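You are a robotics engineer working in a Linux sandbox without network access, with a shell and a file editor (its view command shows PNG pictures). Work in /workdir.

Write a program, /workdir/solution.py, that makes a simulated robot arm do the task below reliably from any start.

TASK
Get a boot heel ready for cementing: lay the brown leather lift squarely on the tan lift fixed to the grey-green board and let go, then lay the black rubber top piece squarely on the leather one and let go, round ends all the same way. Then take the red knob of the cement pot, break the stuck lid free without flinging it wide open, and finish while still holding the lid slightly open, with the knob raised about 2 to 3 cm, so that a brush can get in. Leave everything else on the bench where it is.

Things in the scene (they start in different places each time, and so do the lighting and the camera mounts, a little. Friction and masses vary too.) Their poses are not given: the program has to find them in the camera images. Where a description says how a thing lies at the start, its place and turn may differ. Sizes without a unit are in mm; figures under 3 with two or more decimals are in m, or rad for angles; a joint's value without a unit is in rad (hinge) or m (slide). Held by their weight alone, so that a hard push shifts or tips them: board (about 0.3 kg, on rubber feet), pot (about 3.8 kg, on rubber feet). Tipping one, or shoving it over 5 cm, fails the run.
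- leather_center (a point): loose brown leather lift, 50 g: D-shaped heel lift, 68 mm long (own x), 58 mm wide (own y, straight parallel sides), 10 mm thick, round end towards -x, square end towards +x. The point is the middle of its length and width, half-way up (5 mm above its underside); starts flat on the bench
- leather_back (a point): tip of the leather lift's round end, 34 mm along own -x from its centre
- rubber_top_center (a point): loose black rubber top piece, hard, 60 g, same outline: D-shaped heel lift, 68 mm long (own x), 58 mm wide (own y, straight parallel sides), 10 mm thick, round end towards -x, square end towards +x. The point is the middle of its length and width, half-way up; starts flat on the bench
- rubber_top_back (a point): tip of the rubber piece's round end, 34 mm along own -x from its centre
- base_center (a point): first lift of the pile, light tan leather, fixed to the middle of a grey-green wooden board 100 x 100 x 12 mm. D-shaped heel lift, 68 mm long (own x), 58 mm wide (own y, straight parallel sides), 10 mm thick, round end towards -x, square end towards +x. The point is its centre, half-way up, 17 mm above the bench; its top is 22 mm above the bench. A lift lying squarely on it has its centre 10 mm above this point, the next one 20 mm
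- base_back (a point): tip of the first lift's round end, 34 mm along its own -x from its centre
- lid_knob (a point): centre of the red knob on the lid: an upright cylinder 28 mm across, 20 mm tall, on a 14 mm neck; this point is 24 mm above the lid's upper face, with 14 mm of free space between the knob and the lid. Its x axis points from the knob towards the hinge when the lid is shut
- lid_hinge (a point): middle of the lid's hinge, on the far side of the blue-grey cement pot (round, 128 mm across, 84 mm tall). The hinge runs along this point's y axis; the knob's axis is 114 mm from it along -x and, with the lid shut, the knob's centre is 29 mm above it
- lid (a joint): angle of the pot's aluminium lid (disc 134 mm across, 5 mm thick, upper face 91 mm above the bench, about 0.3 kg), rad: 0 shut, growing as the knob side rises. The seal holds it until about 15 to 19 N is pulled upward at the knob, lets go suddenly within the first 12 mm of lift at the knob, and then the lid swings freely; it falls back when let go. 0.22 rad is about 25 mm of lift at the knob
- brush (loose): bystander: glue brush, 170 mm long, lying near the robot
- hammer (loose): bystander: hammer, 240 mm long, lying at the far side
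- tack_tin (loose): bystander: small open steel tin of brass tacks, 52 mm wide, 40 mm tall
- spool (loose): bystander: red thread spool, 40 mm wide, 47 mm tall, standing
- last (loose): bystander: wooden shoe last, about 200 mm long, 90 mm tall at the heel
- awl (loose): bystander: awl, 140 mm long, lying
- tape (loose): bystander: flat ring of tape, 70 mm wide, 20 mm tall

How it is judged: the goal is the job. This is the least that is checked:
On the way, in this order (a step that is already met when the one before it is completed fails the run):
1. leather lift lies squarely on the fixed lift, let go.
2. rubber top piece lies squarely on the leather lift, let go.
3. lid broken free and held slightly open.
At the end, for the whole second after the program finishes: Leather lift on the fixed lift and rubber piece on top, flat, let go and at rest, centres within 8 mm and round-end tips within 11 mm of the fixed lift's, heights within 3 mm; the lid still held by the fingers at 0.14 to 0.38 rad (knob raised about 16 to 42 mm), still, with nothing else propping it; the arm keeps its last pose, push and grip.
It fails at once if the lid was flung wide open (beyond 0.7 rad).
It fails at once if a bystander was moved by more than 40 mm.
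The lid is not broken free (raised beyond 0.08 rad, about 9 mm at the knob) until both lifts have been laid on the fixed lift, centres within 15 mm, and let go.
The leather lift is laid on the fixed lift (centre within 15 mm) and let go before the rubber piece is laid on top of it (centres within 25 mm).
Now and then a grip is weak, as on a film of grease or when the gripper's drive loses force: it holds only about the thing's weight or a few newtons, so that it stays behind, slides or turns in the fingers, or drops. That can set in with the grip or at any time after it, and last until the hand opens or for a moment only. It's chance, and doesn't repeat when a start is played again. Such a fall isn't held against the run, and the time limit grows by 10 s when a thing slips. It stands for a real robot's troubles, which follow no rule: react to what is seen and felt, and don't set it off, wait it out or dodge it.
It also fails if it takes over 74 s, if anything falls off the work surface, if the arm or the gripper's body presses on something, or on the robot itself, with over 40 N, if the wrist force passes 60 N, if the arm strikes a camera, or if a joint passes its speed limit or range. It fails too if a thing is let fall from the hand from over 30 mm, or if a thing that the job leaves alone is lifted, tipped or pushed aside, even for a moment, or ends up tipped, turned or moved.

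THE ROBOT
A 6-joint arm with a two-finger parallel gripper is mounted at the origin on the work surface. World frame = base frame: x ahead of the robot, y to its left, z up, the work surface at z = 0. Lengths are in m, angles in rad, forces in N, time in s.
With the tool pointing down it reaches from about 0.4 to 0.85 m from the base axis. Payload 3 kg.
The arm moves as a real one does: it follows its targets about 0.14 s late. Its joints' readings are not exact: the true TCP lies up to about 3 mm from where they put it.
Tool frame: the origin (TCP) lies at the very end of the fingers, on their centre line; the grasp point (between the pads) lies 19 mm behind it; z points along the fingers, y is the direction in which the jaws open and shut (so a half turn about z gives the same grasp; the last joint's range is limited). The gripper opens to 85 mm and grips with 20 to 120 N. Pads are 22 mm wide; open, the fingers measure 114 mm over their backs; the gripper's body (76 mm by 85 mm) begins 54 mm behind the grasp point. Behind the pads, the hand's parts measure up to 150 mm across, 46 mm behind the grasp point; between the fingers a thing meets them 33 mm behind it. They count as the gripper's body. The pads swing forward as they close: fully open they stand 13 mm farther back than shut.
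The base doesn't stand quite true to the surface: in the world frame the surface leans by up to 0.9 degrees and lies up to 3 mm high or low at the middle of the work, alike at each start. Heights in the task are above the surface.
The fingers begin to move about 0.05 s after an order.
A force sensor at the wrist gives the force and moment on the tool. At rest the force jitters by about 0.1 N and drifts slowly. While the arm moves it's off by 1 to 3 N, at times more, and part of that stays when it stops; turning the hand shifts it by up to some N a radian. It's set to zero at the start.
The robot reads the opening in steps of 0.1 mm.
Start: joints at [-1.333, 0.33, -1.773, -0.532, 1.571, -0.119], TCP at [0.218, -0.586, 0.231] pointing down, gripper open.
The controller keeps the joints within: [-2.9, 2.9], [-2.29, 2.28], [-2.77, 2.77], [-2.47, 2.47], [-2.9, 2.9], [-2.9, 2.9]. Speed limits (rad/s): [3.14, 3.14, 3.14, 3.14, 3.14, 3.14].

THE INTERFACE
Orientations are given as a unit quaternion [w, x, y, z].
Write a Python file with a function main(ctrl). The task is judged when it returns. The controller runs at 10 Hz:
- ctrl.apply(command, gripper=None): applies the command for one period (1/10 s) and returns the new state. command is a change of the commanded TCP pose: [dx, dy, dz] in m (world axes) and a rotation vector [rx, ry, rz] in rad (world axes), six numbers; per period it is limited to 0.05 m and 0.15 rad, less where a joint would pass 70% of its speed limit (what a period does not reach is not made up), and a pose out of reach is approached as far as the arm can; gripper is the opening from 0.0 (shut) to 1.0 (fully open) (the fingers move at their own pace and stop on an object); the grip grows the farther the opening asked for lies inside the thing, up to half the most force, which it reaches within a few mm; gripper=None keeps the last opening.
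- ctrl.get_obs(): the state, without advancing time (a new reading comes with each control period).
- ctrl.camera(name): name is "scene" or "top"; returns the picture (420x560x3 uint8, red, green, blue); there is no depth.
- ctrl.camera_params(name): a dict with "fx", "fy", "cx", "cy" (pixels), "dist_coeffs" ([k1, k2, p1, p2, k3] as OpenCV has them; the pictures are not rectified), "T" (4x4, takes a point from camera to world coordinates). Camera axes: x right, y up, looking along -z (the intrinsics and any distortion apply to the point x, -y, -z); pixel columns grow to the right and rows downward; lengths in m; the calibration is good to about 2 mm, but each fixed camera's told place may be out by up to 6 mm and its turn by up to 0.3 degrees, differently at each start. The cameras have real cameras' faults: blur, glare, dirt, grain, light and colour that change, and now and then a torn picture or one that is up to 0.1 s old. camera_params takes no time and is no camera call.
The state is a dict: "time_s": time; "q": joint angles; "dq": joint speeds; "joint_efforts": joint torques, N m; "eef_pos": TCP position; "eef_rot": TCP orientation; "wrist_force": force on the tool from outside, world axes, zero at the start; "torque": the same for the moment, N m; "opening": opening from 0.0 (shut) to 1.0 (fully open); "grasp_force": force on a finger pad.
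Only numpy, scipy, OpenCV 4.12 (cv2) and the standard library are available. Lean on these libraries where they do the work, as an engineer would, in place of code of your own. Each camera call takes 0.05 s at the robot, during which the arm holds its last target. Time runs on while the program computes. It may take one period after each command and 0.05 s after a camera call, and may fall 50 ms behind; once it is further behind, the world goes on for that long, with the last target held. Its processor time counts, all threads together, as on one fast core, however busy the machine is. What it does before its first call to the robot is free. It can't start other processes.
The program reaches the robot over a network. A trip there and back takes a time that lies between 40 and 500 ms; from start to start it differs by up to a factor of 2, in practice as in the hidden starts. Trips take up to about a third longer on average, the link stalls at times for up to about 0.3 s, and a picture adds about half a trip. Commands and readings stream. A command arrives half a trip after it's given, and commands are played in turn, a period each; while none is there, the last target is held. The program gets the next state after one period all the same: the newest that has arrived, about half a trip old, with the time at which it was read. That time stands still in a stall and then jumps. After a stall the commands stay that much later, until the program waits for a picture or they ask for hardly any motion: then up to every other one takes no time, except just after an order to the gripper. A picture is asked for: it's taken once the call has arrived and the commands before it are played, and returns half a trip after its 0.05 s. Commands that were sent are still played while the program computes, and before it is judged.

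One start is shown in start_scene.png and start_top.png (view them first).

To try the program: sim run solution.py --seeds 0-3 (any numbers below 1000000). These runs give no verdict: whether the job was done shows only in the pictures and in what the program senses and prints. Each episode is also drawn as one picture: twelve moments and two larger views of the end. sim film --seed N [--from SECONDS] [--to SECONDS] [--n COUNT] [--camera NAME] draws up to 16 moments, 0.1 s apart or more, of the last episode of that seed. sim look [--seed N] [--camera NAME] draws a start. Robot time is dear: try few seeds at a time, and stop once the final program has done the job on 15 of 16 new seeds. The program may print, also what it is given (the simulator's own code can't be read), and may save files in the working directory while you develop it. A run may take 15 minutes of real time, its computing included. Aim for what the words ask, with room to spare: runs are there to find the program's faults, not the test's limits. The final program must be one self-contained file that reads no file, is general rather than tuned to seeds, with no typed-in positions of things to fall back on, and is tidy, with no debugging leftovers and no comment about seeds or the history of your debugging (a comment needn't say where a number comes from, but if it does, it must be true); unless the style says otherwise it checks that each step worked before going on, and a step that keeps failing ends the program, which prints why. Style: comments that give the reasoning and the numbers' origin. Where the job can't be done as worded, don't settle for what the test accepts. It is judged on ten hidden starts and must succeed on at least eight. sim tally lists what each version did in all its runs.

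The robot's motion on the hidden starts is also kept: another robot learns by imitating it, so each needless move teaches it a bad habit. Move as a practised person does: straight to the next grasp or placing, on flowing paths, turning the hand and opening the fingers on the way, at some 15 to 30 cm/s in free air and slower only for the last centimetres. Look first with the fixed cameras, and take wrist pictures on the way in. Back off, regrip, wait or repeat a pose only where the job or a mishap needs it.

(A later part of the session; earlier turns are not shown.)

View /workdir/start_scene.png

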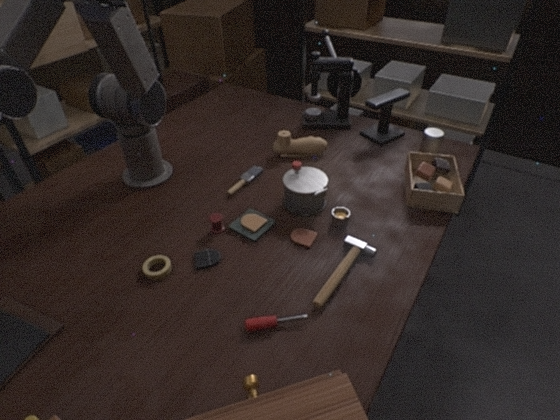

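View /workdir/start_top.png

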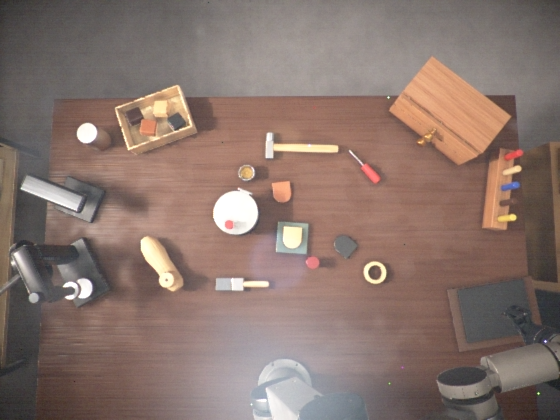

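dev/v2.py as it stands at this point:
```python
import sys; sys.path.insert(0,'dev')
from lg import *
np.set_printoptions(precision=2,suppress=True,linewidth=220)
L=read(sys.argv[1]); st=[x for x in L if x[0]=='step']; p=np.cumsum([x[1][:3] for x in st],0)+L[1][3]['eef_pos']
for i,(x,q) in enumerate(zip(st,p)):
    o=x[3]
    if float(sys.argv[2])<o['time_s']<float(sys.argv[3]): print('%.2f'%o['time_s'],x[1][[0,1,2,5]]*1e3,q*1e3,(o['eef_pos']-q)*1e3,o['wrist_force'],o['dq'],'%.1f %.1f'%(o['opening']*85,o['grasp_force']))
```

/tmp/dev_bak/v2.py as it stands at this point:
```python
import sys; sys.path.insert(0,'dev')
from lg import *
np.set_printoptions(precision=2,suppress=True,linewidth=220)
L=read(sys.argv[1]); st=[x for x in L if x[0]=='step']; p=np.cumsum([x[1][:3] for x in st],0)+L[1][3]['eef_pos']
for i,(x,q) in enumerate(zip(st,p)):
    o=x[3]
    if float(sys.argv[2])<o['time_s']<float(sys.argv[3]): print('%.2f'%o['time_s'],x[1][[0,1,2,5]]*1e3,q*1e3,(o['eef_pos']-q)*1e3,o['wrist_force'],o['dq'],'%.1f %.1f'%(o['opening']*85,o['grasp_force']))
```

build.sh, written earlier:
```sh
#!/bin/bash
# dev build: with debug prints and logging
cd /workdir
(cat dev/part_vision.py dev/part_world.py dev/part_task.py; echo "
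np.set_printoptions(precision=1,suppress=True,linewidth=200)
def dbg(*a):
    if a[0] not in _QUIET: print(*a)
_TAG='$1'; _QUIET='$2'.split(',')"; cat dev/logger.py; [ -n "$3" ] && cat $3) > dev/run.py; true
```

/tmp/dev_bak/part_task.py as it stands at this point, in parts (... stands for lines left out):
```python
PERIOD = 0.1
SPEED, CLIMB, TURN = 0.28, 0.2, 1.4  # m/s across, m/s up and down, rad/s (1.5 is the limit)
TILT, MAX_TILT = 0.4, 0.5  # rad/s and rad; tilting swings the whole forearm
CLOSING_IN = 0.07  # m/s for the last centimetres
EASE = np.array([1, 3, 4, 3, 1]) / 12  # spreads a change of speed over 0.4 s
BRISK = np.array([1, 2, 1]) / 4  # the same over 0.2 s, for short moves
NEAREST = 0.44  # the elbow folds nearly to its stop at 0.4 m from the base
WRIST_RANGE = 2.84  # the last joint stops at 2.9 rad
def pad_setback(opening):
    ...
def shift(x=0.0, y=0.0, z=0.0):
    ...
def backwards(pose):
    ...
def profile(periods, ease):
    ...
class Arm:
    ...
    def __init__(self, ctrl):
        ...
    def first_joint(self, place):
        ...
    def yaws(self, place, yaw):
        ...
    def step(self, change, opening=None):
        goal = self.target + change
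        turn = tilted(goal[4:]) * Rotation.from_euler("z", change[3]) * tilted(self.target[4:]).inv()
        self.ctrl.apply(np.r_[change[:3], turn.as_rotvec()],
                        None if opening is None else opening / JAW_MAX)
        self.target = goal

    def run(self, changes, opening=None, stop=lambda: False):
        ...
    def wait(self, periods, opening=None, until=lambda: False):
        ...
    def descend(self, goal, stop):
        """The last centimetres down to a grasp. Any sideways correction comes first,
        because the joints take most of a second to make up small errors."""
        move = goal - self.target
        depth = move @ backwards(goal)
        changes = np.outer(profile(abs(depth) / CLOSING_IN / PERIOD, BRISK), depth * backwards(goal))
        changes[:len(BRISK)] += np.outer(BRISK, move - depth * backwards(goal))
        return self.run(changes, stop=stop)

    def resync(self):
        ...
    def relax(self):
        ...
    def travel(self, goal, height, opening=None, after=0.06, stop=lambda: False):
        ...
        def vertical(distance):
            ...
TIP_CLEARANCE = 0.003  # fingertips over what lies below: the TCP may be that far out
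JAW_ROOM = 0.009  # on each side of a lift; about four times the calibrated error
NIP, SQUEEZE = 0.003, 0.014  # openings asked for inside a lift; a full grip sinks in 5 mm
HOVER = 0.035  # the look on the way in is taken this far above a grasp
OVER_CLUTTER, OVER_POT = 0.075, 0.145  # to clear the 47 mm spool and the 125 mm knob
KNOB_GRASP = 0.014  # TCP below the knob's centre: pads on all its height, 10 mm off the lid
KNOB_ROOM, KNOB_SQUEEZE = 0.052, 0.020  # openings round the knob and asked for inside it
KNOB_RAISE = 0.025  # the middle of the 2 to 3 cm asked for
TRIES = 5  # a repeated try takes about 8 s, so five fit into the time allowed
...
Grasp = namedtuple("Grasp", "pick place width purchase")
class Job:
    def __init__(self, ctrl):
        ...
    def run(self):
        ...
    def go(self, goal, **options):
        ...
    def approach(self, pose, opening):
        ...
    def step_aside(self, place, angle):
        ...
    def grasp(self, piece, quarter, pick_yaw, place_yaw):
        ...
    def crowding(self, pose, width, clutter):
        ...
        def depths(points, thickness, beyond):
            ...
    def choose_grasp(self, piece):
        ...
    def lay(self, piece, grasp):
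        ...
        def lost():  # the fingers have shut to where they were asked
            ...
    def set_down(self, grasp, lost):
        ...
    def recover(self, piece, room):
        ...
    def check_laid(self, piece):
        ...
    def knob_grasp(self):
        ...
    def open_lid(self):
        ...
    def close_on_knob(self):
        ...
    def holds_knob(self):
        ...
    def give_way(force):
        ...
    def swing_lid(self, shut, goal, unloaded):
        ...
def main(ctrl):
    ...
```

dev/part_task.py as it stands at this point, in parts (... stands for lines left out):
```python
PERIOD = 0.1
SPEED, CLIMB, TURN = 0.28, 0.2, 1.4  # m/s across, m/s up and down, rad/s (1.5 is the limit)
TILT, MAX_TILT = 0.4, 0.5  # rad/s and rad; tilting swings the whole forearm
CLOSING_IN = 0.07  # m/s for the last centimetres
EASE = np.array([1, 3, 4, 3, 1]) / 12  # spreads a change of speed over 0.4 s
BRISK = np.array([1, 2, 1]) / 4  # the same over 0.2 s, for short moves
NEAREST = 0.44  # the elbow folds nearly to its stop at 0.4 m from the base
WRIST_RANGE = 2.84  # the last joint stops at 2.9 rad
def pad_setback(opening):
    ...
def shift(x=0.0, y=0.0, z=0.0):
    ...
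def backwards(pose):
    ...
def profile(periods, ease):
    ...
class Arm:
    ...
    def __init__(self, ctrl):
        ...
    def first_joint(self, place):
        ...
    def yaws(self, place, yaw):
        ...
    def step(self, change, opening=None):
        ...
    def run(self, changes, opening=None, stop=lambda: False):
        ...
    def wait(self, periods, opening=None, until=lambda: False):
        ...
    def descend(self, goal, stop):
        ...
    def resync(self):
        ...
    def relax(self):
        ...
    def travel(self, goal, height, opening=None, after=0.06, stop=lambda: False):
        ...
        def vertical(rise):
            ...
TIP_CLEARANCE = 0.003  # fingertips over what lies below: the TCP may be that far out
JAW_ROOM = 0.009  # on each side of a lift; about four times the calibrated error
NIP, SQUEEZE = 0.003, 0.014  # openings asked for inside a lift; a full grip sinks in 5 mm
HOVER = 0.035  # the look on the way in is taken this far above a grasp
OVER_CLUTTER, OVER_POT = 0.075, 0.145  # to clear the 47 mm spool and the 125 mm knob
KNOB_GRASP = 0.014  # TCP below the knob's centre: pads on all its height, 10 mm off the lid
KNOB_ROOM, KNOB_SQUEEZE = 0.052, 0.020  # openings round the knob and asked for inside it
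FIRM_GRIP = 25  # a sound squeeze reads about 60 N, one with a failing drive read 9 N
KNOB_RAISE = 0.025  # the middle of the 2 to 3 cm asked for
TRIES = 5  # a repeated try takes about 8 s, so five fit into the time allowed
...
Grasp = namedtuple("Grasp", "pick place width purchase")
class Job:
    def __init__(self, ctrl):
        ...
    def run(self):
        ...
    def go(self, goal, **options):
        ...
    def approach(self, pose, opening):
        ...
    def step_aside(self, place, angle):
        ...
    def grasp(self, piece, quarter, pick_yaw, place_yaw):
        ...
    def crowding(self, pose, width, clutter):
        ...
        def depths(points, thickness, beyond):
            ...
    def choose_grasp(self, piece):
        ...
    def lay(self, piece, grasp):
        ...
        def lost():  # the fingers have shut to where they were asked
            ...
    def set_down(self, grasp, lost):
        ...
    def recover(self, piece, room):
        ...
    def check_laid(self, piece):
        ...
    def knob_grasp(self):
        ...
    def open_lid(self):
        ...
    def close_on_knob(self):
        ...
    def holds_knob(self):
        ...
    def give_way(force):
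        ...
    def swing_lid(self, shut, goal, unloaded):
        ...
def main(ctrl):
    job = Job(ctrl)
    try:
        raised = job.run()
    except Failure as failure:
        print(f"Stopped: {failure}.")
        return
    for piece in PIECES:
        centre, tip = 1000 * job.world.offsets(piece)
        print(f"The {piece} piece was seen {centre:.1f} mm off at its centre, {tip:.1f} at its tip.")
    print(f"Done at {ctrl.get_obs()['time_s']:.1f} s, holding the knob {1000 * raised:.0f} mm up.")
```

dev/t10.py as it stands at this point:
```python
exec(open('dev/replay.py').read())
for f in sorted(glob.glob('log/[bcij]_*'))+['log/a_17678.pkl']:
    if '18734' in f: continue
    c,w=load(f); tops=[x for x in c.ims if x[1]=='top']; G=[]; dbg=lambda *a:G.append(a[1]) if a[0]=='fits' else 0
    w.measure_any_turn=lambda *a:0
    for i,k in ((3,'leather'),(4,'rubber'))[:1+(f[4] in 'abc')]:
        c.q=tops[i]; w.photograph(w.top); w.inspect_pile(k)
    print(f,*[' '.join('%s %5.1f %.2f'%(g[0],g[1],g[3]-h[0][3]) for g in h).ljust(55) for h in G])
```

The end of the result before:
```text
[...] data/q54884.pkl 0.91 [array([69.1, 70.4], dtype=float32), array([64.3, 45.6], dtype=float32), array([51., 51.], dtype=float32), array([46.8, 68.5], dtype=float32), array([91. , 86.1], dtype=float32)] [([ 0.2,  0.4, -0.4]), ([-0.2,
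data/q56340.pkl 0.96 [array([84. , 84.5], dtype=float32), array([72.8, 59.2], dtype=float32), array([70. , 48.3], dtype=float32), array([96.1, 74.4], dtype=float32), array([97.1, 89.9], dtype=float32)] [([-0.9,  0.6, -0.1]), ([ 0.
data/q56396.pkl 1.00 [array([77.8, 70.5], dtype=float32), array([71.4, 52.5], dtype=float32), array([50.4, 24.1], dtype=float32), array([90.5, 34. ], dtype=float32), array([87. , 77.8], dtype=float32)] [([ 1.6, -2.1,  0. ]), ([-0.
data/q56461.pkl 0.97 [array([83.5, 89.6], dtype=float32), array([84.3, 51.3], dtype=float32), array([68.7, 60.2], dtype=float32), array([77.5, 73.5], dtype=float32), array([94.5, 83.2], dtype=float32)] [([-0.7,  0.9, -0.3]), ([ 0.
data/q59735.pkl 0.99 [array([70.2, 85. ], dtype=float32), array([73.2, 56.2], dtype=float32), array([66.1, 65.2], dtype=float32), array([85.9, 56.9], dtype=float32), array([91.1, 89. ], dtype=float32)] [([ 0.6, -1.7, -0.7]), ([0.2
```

View /tmp/h.png

```bash
cd /workdir && python3 - <<'EOF'
s=open('dev/part_task.py').read()
for a,b in [
('''        turn = tilted(goal[4:]) * Rotation.from_euler("z", change[3]) * tilted(self.target[4:]).inv()
''','''        spin = Rotation.from_euler("z", change[3])
        turn = tilted(goal[4:]) * spin * tilted(self.target[4:]).inv()
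'''),
('''        depth = move @ backwards(goal)
        changes = np.outer(profile(abs(depth) / CLOSING_IN / PERIOD, BRISK), depth * backwards(goal))
        changes[:len(BRISK)] += np.outer(BRISK, move - depth * backwards(goal))
''','''        down = (move @ backwards(goal)) * backwards(goal)
        changes = np.outer(profile(np.linalg.norm(down) / CLOSING_IN / PERIOD, BRISK), down)
        changes[:len(BRISK)] += np.outer(BRISK, move - down)
'''),
('''f"The {piece} piece was seen {centre:.1f} mm off at its centre, {tip:.1f} at its tip."''','''f"The {piece} piece was seen off by {centre:.1f} mm (centre), {tip:.1f} mm (tip)."'''),
]:
    assert s.count(a)==1,a
    s=s.replace(a,b)
open('dev/part_task.py','w').write(s)
EOF
awk 'length>100 && !/^ *dbg\(/{print FILENAME":"FNR": "length}' dev/part_*.py
dev/build.sh l "base,leather,rubber,lid,knob,hover"; sim run dev/run.py --seeds 11-12
```

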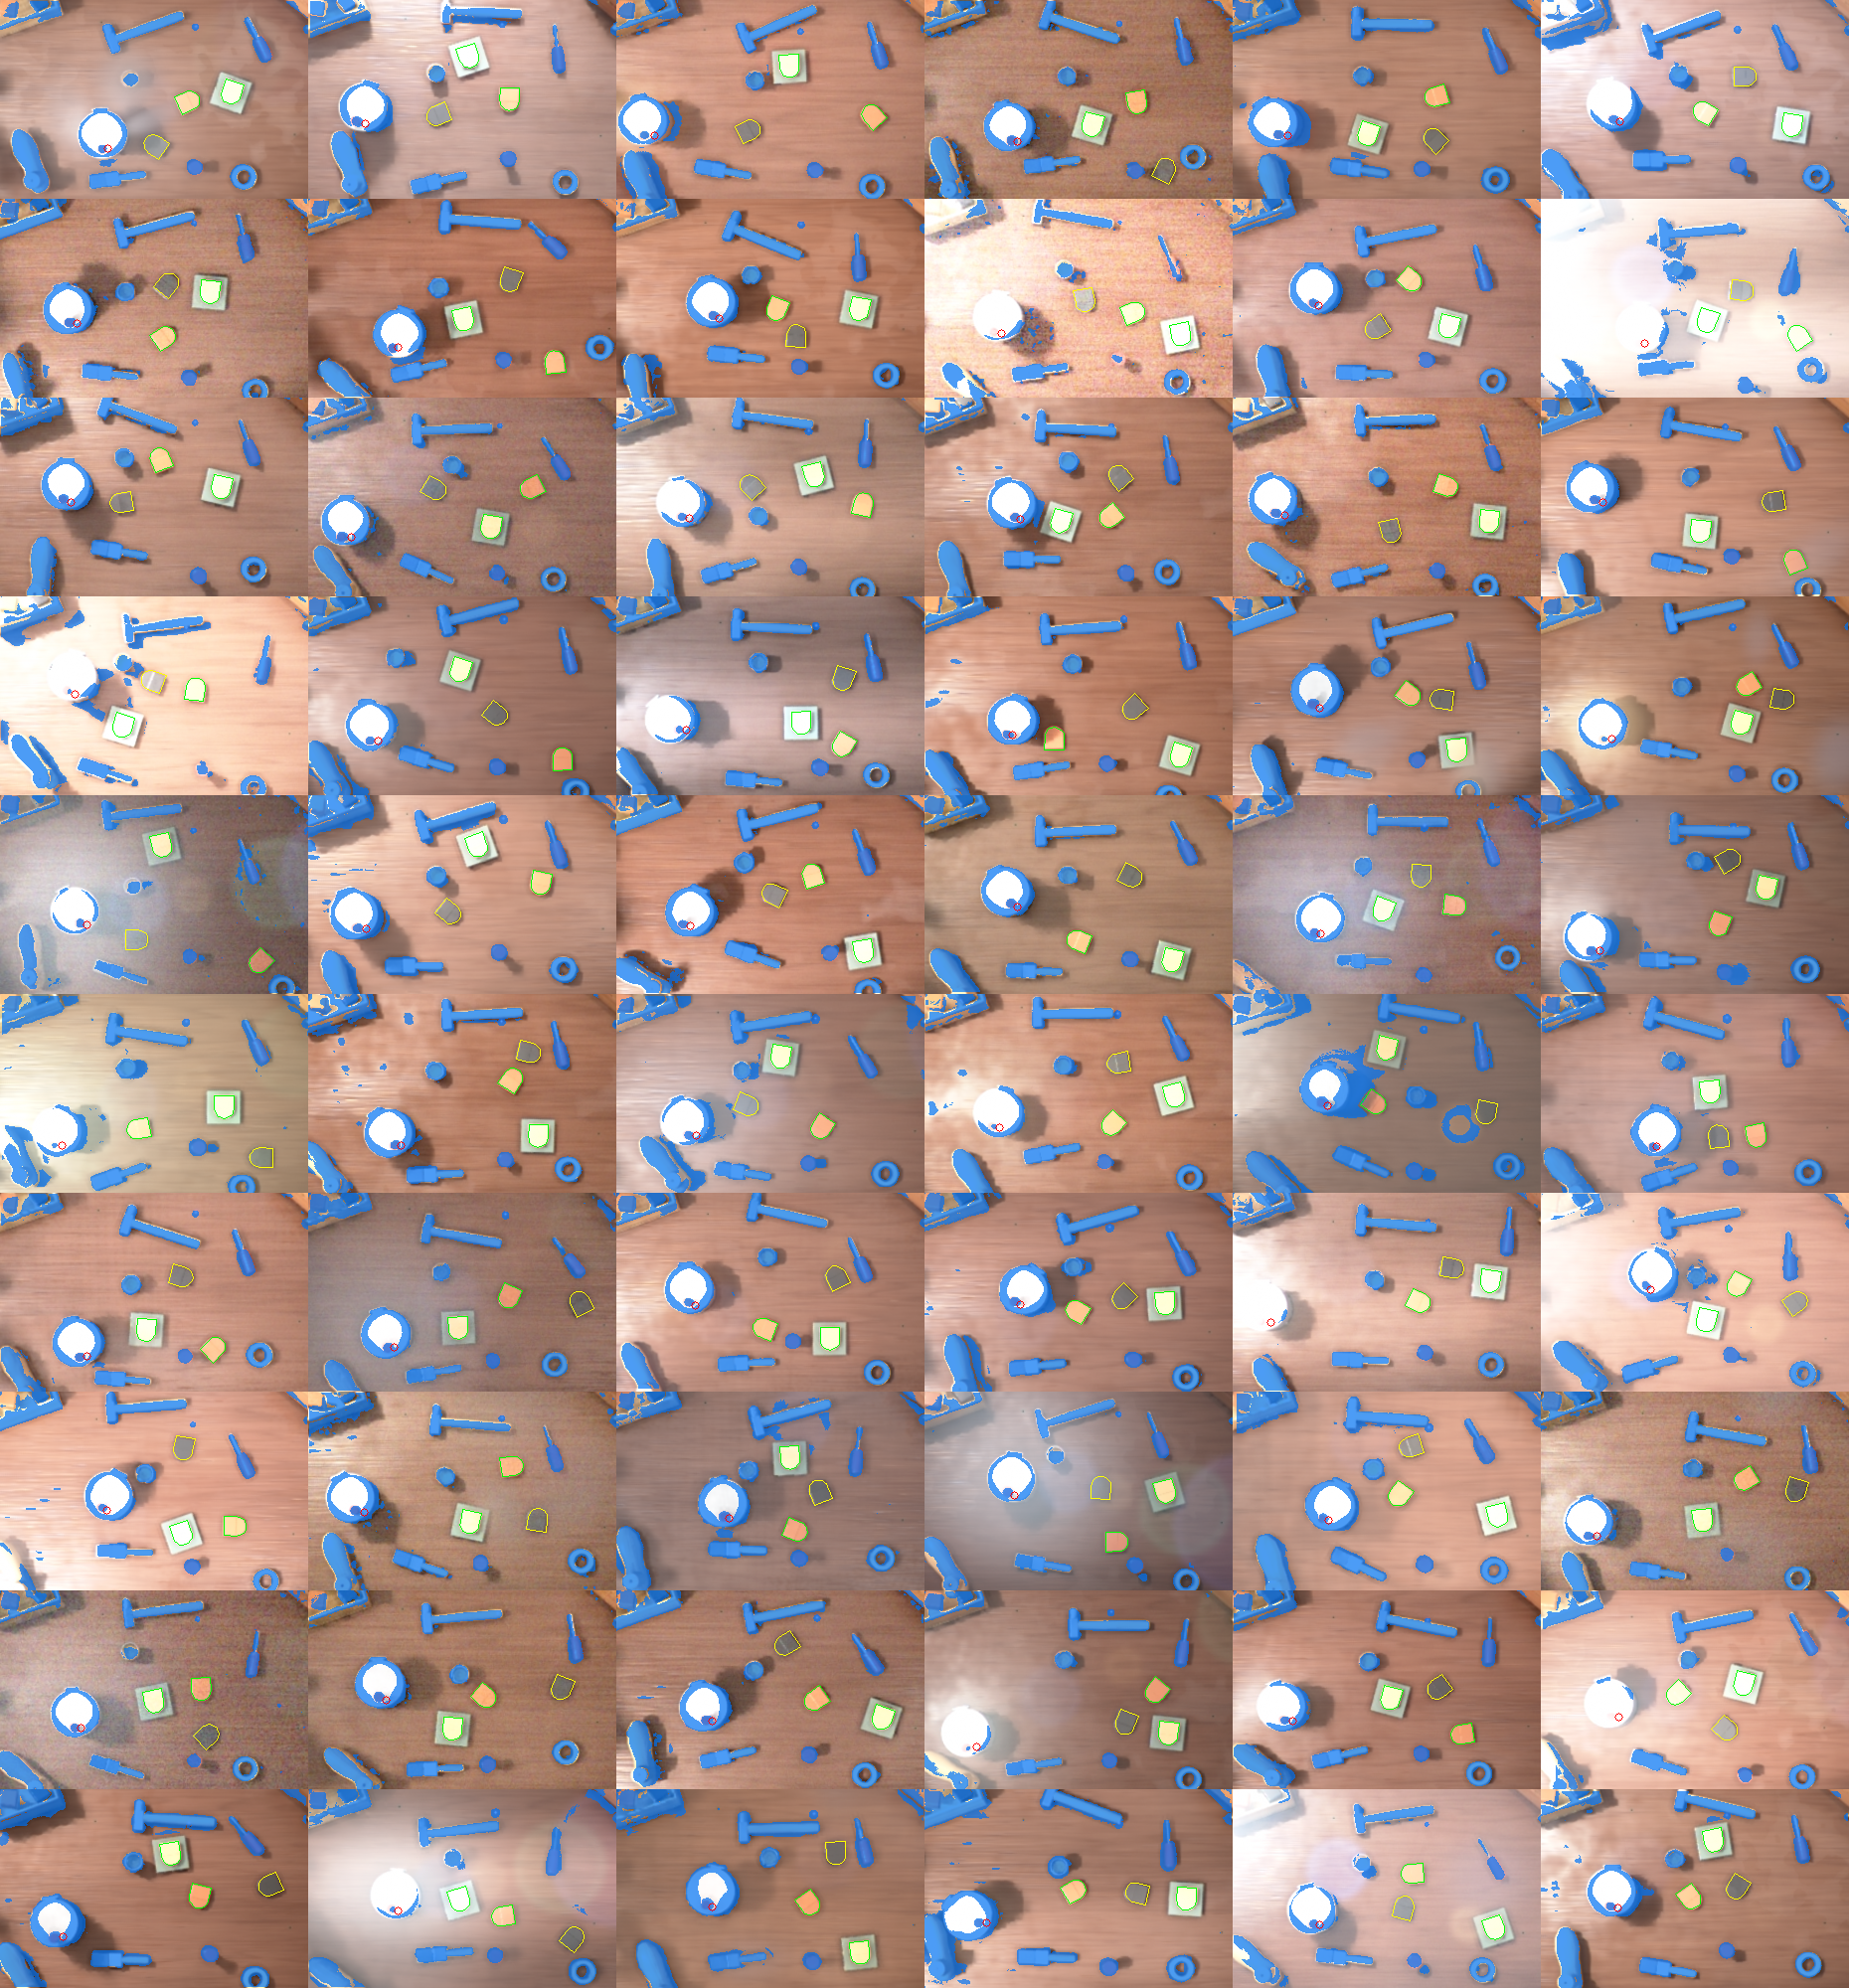

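```text
seed 11: ran (31.37 s, 2.34 s of it while the program computed)
  peaks (forces smoothed over 0.04 s; joint_speed as a share of its limit): {'wrist_N': 28.26, 'joint_speed': 0.47}
  printed:
    log /workdir/log/l_24640
    options [(3.3, 0), (16.4, 1)]
    cap [-5.2 -7.1] 0.99
    grip leather 55.7 34.6 [-1.8  1.2  6.5] [ 0.2 -0.5  0.9] 5.1417
    set down 1.5 [-0.6 -0.5 -0.5 -0.3 -0.5 -0.3 -0.4 -0.4] [-2.6  0.4  5.1] [ 0.1 -0.3  1.7] 8.75
    options [(2.5, 0), (5.4, 3)]
    cap [0.2 6.5] 1.18
    spot leather top 0.57 [507. -21. 345.]
    fits [(array([-3.1,  0.7]), -1.3, 32, -41.45), (array([-1.9, -0.5]), 15.6, 32, -40.8), (array([-8.1, -3. ]), 94.2, 32, -40.19), (array([-6.1, -2.3]), 158.7, 32, -40.57), (array([-5.1, -2.1]), 167.3, 32, -40.57), (array([-9.8,  0.1]), -88.2, 32, -40.23), (array([-9.4,  0.4]), -80.8, 32, -40.12), (array([-4.9, -0.3]), -2.8, 32, -41.44)]
    fits [(array([-3.1,  0.5]), -1.3, 32, -43.43)]
    options [(1.3, 0), (6.4, 3)]
    cap [-1.  -0.5] 1.46
    grip rubber 55.9 47.1 [-7.4  3.3 16. ] [ 0.6 -0.5  1.2] 18.1417
    set down -0.0 [ 0.1 -0.6 -0.8 -0.8 -0.  -0.2 -0.   0.2  0.1 -0.1  2.2] [-4.9  1.4 11. ] [ 0.  -0.2  2.4] 21.5417
    cap [-0.2 -3.7] 0.33
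    spot rubber top 0.48 [507. -27. 345.]
    fits [(array([ 2.6, -2.2]), 2.8, 42, -25.58), (array([ 3.5, -4. ]), 2.8, 42, -25.56)]
    close 51.5 0.0 [0.2 0.1 0.3]
    close 48.4 0.0 [0.4 0.  0. ]
    close 45.4 0.0 [ 0.  -0.3  0.2]
    close 42.5 0.0 [-0.  -0.1 -0. ]
    close 40.1 0.0 [-0.  0.  0.]
    close 36.5 0.0 [ 0.1 -0.1 -0. ]
    close 33.4 0.0 [-0.1  0.1  0.1]
    close 31.0 2.6 [-0.9  5.1  2.3]
    swing 25.0 26.0 58.1 [-8.2  9.  13.1]
    swing 25.0 26.0 58.1 [-8.1  8.7 13.1]
    swing 25.0 26.0 58.8 [-7.3  7.6 12.8]
    swing 24.9 25.9 59.2 [10.   9.2  1.9]
    swing 24.7 25.9 59.3 [11.2  2.7 -5.3]
    swing 23.8 25.9 59.6 [11.2  1.3 -7.8]
    swing 22.7 25.9 59.9 [  8.9   1.6 -12.4]
    swing 21.4 25.9 60.0 [  6.8   0.7 -17.3]
    swing 20.1 25.9 61.2 [  4.8  -0.9 -17.6]
    swing 17.4 25.9 61.4 [-7.1 -4.9 -6.7]
    swing 14.3 25.9 61.2 [-10.4  -6.1  -4.6]
    swing 11.9 25.9 61.0 [-6.4 -7.2 -5.7]
    swing 9.7 25.9 60.8 [-1.6 -7.5 -7.3]
    swing 7.7 25.9 60.7 [ 2.7 -7.6 -8.9]
    swing 5.7 25.9 60.6 [ 3.8 -5.4 -9.4]
    swing 4.3 25.9 60.6 [ 3.9 -5.7 -9.8]
    swing 3.5 25.9 60.6 [  4.1  -5.2 -10.6]
    swing 2.9 25.9 60.6 [  3.6  -6.6 -10.4]
    swing 2.2 25.9 60.5 [ 3.5 -6.  -9.9]
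    swing 1.8 25.9 60.5 [  3.4  -5.6 -10.2]
    lidfit 26.266900683402202 0.03 2.18
    raised 24.79566700782168 24.814612656189674 25.86826697892272 [  4.6  -5.2 -10.7] 28.6167
    The leather piece was seen off by 3.7 mm (centre), 3.8 mm (tip).
    The rubber piece was seen off by 3.4 mm (centre), 4.7 mm (tip).
    Done at 28.6 s, holding the knob 25 mm up.
    after end: drift [0. 0. 0. 0. 0.] grip [25.9 60.3] [  5.   -5.4 -10.5]
seed 12: ran (27.97 s, 1.32 s of it while the program computed)
  peaks (forces smoothed over 0.04 s; joint_speed as a share of its limit): {'wrist_N': 37.32, 'joint_speed': 0.5}
  printed:
    log /workdir/log/l_37266
    options [(2.9, 0), (5.8, 1), (8.9, 3)]
    cap [ 1.8 -2.1] 0.98
    grip leather 55.6 34.1 [-1.2  0.4  4.4] [ 0.1 -0.3  0.8] 6.3583
    set down 1.0 [-1.5 -0.9 -0.4 -0.3 -0.4 -0.1 -0.2 -0.5 -0.2] [-4.   1.7  7.3] [-0.1 -0.2  1.6] 10.2583
    options [(1.7, 0), (5.1, 1)]
    cap [3.3 0.3] 0.82
    spot leather top 0.76 [ 594. -186.  345.]
    fits [(array([0.9, 1.3]), 0.1, 32, -20.67), (array([0.9, 1.4]), 0.0, 32, -20.68)]
    grip rubber 56.0 47.4 [-11.3  -0.8  19.5] [-0.3 -0.2  0.7] 14.025
    set down 0.0 [-0.7 -0.4 -0.3 -0.7 -0.7 -0.5 -0.4 -0.2 -0.2 -0.5  1.7] [-3.5  1.3  6.8] [ 0.2 -0.4  2. ] 17.225
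    cap [-0.2 -1.3] 1.32
    spot rubber top 0.71 [ 594. -189.  345.]
    fits [(array([-2.1,  0.3]), 0.6, 42, -19.67), (array([-2.1,  0. ]), 0.5, 42, -19.66)]
    close 52.0 0.0 [0.2 0.5 0.1]
    close 49.0 0.0 [ 0.1 -0.5 -0.3]
    close 46.0 0.0 [-0.2 -0.1  0.1]
    close 43.0 0.0 [0.1 0.  0.2]
    close 40.1 0.0 [-0.1  0.1  0. ]
    close 37.0 0.0 [ 0.1  0.1 -0.1]
    close 34.0 0.0 [0.  0.  0.1]
    close 31.0 1.4 [-1.1 -2.2  1.5]
    swing 25.0 26.1 57.4 [-18.2 -20.4  25.1]
    swing 25.0 26.1 57.4 [-18.4 -20.4  25. ]
    swing 25.0 26.1 57.4 [-18.4 -20.4  25.1]
    swing 25.0 26.0 59.1 [-17.4 -20.2  22.7]
    swing 24.6 25.9 59.5 [ 6.5 -8.8 -4.9]
    swing 23.2 25.9 59.7 [ 13.6  -2.3 -10.4]
    swing 22.4 25.9 59.9 [ 10.6   1.6 -13.9]
    swing 22.0 25.9 59.8 [ 10.1   2.4 -15. ]
    swing 21.6 25.9 60.3 [  8.3   2.5 -15.8]
    swing 20.7 25.9 60.5 [  6.7   0.9 -18.5]
    swing 19.0 25.9 61.4 [  5.2  -3.2 -15.9]
    swing 16.5 25.9 61.2 [-0.9 -8.8 -7.7]
    swing 14.5 25.9 61.2 [-0.  -9.2 -9.1]
    swing 12.4 25.9 61.0 [ 1.  -8.6 -9.3]
    swing 10.4 25.9 60.9 [ 2.1 -8.6 -9.4]
    swing 8.4 25.9 60.7 [  4.   -8.  -10.2]
    swing 6.6 25.9 60.6 [  4.1  -7.2 -10.4]
    swing 5.0 25.9 60.5 [  4.8  -5.5 -10.8]
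    swing 3.9 25.9 60.5 [  6.   -4.8 -11.9]
    swing 3.0 25.9 60.5 [  5.8  -3.7 -11.1]
    swing 2.4 25.9 60.5 [  5.3  -3.3 -11.6]
    swing 1.9 25.9 60.5 [  4.8  -3.2 -11.7]
    lidfit 21.008036845721907 0.1 2.19
    raised 23.43452821864707 23.281014678776675 25.86826697892272 [  8.4   1.4 -12.3] 25.2333
    The leather piece was seen off by 1.6 mm (centre), 1.4 mm (tip).
    The rubber piece was seen off by 2.1 mm (centre), 2.1 mm (tip).
    Done at 25.2 s, holding the knob 23 mm up.
    after end: drift [0.  0.  0.1 0.  0. ] grip [25.9 60.2] [  8.3   1.2 -12.1]
seed 11 drawn, picture: /workdir/pics/film_87_11.png
seed 12 drawn, picture: /workdir/pics/film_87_12.png
2 run
```

View /workdir/pics/film_87_11.png

```bash
cd /workdir && cat > dev/t16.py <<'EOF'
exec(open('dev/replay.py').read())
rows=[]
for f in sys.argv[1:]:
    c,w=load(f); sc=[x for x in c.ims if x[1]=='scene']
    a=np.mean([x[2] for x in sc[:2]],0); b=np.mean([x[2] for x in sc[-2:]],0)
    u,v=w.scene.project(above_bench(w.pose('lid')[:2],.06)).astype(int)
    cr=lambda im:cv2.resize(im[max(v-55,0):v+45,max(u-50,0):u+50].astype('f4'),(500,500),interpolation=cv2.INTER_CUBIC)
    A,B=cr(a),cr(b); A*=110/A.mean(); B*=110/B.mean()
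    rows.append(np.hstack([A,B,128+2*(B-A)]).clip(0,255)[...,::-1])
    st=[x for x in read(f) if x[0]=='step']
    print([ (np.round(x[3]['torque'],2).tolist()) for x in st[-50::6]])
cv2.imwrite('/tmp/h.png',np.vstack(rows))
EOF
OMP_NUM_THREADS=1 python3 dev/t16.py log/l_24640.pkl log/l_37266.pkl; cat dev/t10.py; python3 dev/v2.py log/l_24640.pkl 2.5 5.3
```

View /tmp/h.png

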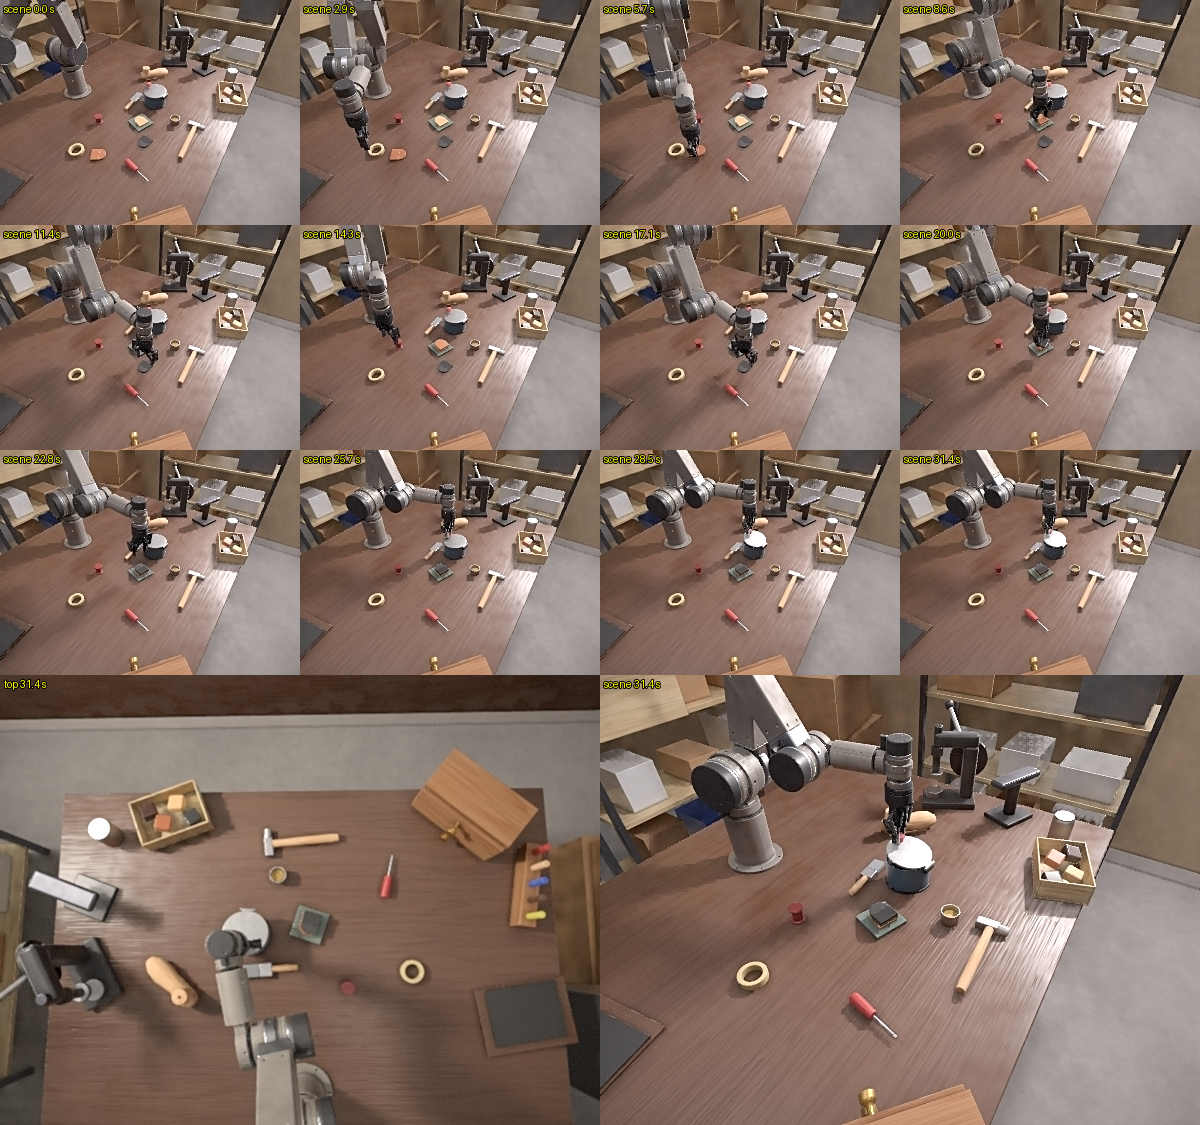

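```text
[[-0.0, 0.0, -0.01], [0.01, -0.01, -0.01], [1.54, 1.3, 0.03], [0.3, -0.64, 0.09], [-0.84, -0.18, -0.04], [-0.68, -0.09, -0.1], [-0.81, -0.31, -0.13], [-0.81, -0.32, -0.11], [-0.8, -0.32, -0.12]]
[[0.02, -0.02, 0.0], [-0.47, 0.17, -0.01], [-1.64, -1.23, -0.22], [-0.28, -0.65, 0.11], [-1.27, -0.14, -0.08], [-0.44, -0.38, -0.07], [0.42, -0.97, -0.04], [0.43, -0.96, -0.04], [0.42, -0.96, -0.05]]
exec(open('dev/replay.py').read())
for f in sorted(glob.glob('log/[bcij]_*'))+['log/a_17678.pkl']:
    if '18734' in f: continue
    c,w=load(f); tops=[x for x in c.ims if x[1]=='top']; G=[]; dbg=lambda *a:G.append(a[1]) if a[0]=='fits' else 0
    w.measure_any_turn=lambda *a:0
    for i,k in ((3,'leather'),(4,'rubber'))[:1+(f[4] in 'abc')]:
        c.q=tops[i]; w.photograph(w.top); w.inspect_pile(k)
    print(f,*[' '.join('%s %5.1f %.2f'%(g[0],g[1],g[3]-h[0][3]) for g in h).ljust(55) for h in G])
2.60 [ 15.32  18.82 -10.38 -88.71] [ 371.52 -397.18  126.93] [-29.08 -38.08  23.04] [-0.64  0.46  0.94] [ 0.41  0.15 -0.28 -0.43 -0.    1.3 ] 76.0 0.0
2.70 [ 15.32  18.82 -10.38 -88.71] [ 386.84 -378.36  116.55] [-28.93 -38.2   23.04] [0.04 0.05 0.48] [ 0.42  0.19 -0.23 -0.43 -0.    1.31] 76.0 0.0
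2.79 [ 15.32  18.82 -10.38 -88.71] [ 402.17 -359.54  106.17] [-30.07 -39.84  23.85] [ 1.46 -1.17  1.33] [ 0.43  0.22 -0.19 -0.42 -0.    1.31] 76.0 0.0
2.90 [ 15.32  18.82 -10.38 -88.71] [ 417.49 -340.71   95.79] [-28.63 -38.38  23.01] [-0.21  0.25  0.63] [ 0.44  0.26 -0.14 -0.41 -0.    1.32] 76.0 0.0
2.99 [ 14.05  17.25 -10.79 -81.32] [ 431.54 -323.46   85.  ] [-28.48 -38.48  24.27] [-0.89  0.57  0.4 ] [ 0.44  0.29 -0.1  -0.39 -0.    1.32] 76.0 0.0
3.09 [ 10.22  12.55 -12.   -59.14] [ 441.75 -310.91   73.  ] [-23.67 -32.81  25.77] [ 0.16 -0.55  1.4 ] [ 0.42  0.32 -0.06 -0.38  0.    1.25] 76.0 0.0
3.19 [  5.11   6.27 -13.62 -29.57] [ 446.86 -304.64   59.39] [-15.56 -22.98  28.29] [-0.28  0.43  0.15] [ 0.34  0.37 -0.03 -0.4   0.    1.01] 76.0 0.0
3.30 [  1.28   1.57 -13.56  -7.39] [ 448.14 -303.07   45.83] [ -6.81 -12.26  28.51] [ 0.03  0.7  -0.35] [ 0.2   0.42 -0.01 -0.44  0.    0.6 ] 76.0 0.0
3.40 [  0.     0.   -10.15   0.  ] [ 448.14 -303.07   35.67] [-1.95 -6.3  25.44] [-0.02  1.1  -0.32] [ 0.09  0.43 -0.   -0.43  0.    0.27] 76.0 0.0
3.48 [ 0.    0.   -5.08  0.  ] [ 448.14 -303.07   30.59] [-0.33 -4.16 20.18] [0.15 0.78 0.53] [ 0.03  0.38 -0.   -0.37  0.    0.11] 76.0 0.0
3.59 [ 0.    0.   -1.27  0.  ] [ 448.14 -303.07   29.33] [ 0.08 -3.01 11.  ] [-0.5  -0.14  0.11] [ 0.01  0.25  0.   -0.24  0.    0.03] 76.0 0.0
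3.70 [0. 0. 0. 0.] [ 448.14 -303.07   29.33] [ 0.17 -2.11  4.87] [-0.79  0.86  0.01] [ 0.01  0.12 -0.   -0.1   0.    0.01] 76.0 0.0
4.15 [ 1.23  1.67 -1.75 -0.  ] [ 449.37 -301.41   27.58] [-1.31 -1.88  2.31] [-0.66  0.12  0.38] [ 0.    0.01 -0.    0.    0.    0.01] 76.0 0.0
4.24 [ 2.46  3.33 -5.24 -0.  ] [ 451.83 -298.07   22.34] [-3.35 -4.47  6.76] [-0.57  0.33  0.39] [ 0.03  0.05 -0.   -0.05  0.    0.03] 76.0 0.0
4.35 [ 1.23  1.67 -6.98 -0.  ] [ 453.06 -296.41   15.36] [-3.38 -3.49 10.22] [ 0.24 -0.01  0.31] [ 0.06  0.15  0.   -0.13  0.    0.06] 76.0 0.0
4.44 [-0.   -0.   -6.98  0.  ] [ 453.06 -296.41    8.37] [-2.56 -0.76 11.77] [-0.33  0.68  0.25] [ 0.04  0.21  0.   -0.18  0.    0.04] 76.0 0.0
4.55 [-0.   -0.   -6.98  0.  ] [ 453.06 -296.41    1.39] [-2.75  1.53 10.8 ] [-1.55  1.14 -0.35] [ 0.02  0.23  0.02 -0.2   0.    0.01] 76.0 0.0
4.64 [-0.   -0.   -5.24  0.  ] [ 453.06 -296.41   -3.85] [-1.93  1.29 10.2 ] [-0.51  0.57  0.36] [ 0.    0.23  0.05 -0.2  -0.    0.  ] 76.0 0.0
4.75 [-0.   -0.   -1.75  0.  ] [ 453.06 -296.41   -5.6 ] [-1.11  0.71  5.81] [-0.29  0.83 -0.5 ] [ 0.    0.18  0.04 -0.15  0.    0.  ] 76.0 0.0
4.84 [0. 0. 0. 0.] [ 453.06 -296.41   -5.6 ] [-0.74  0.4   2.35] [-0.32  0.37 -0.01] [ 0.    0.1   0.02 -0.08  0.    0.  ] 76.0 0.0
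4.95 [0. 0. 0. 0.] [ 453.06 -296.41   -5.6 ] [-0.47  0.13  0.73] [-0.26  0.26 -0.13] [ 0.    0.03  0.01 -0.02 -0.    0.  ] 76.0 0.0
5.05 [0. 0. 0. 0.] [ 453.06 -296.41   -5.6 ] [-0.22 -0.05  0.52] [-0.29  0.26  0.21] [ 0.    0.    0.   -0.01 -0.   -0.  ] 63.3 0.0
5.14 [0. 0. 0. 0.] [ 453.06 -296.41   -5.6 ] [ 0.22 -0.46  0.91] [-1.85  1.18  6.53] [ 0. -0. -0.  0.  0.  0.] 55.7 34.6
5.25 [0.   0.   1.34 0.  ] [ 453.06 -296.41   -4.25] [ 0.25 -0.48 -0.4 ] [-2.14  1.48  7.99] [ 0.  0. -0. -0.  0.  0.] 55.6 31.9
[ WARN:0@2.306] global loadsave.cpp:1063 imwrite_ Unsupported depth image for selected encoder is fallbacked to CV_8U.
```

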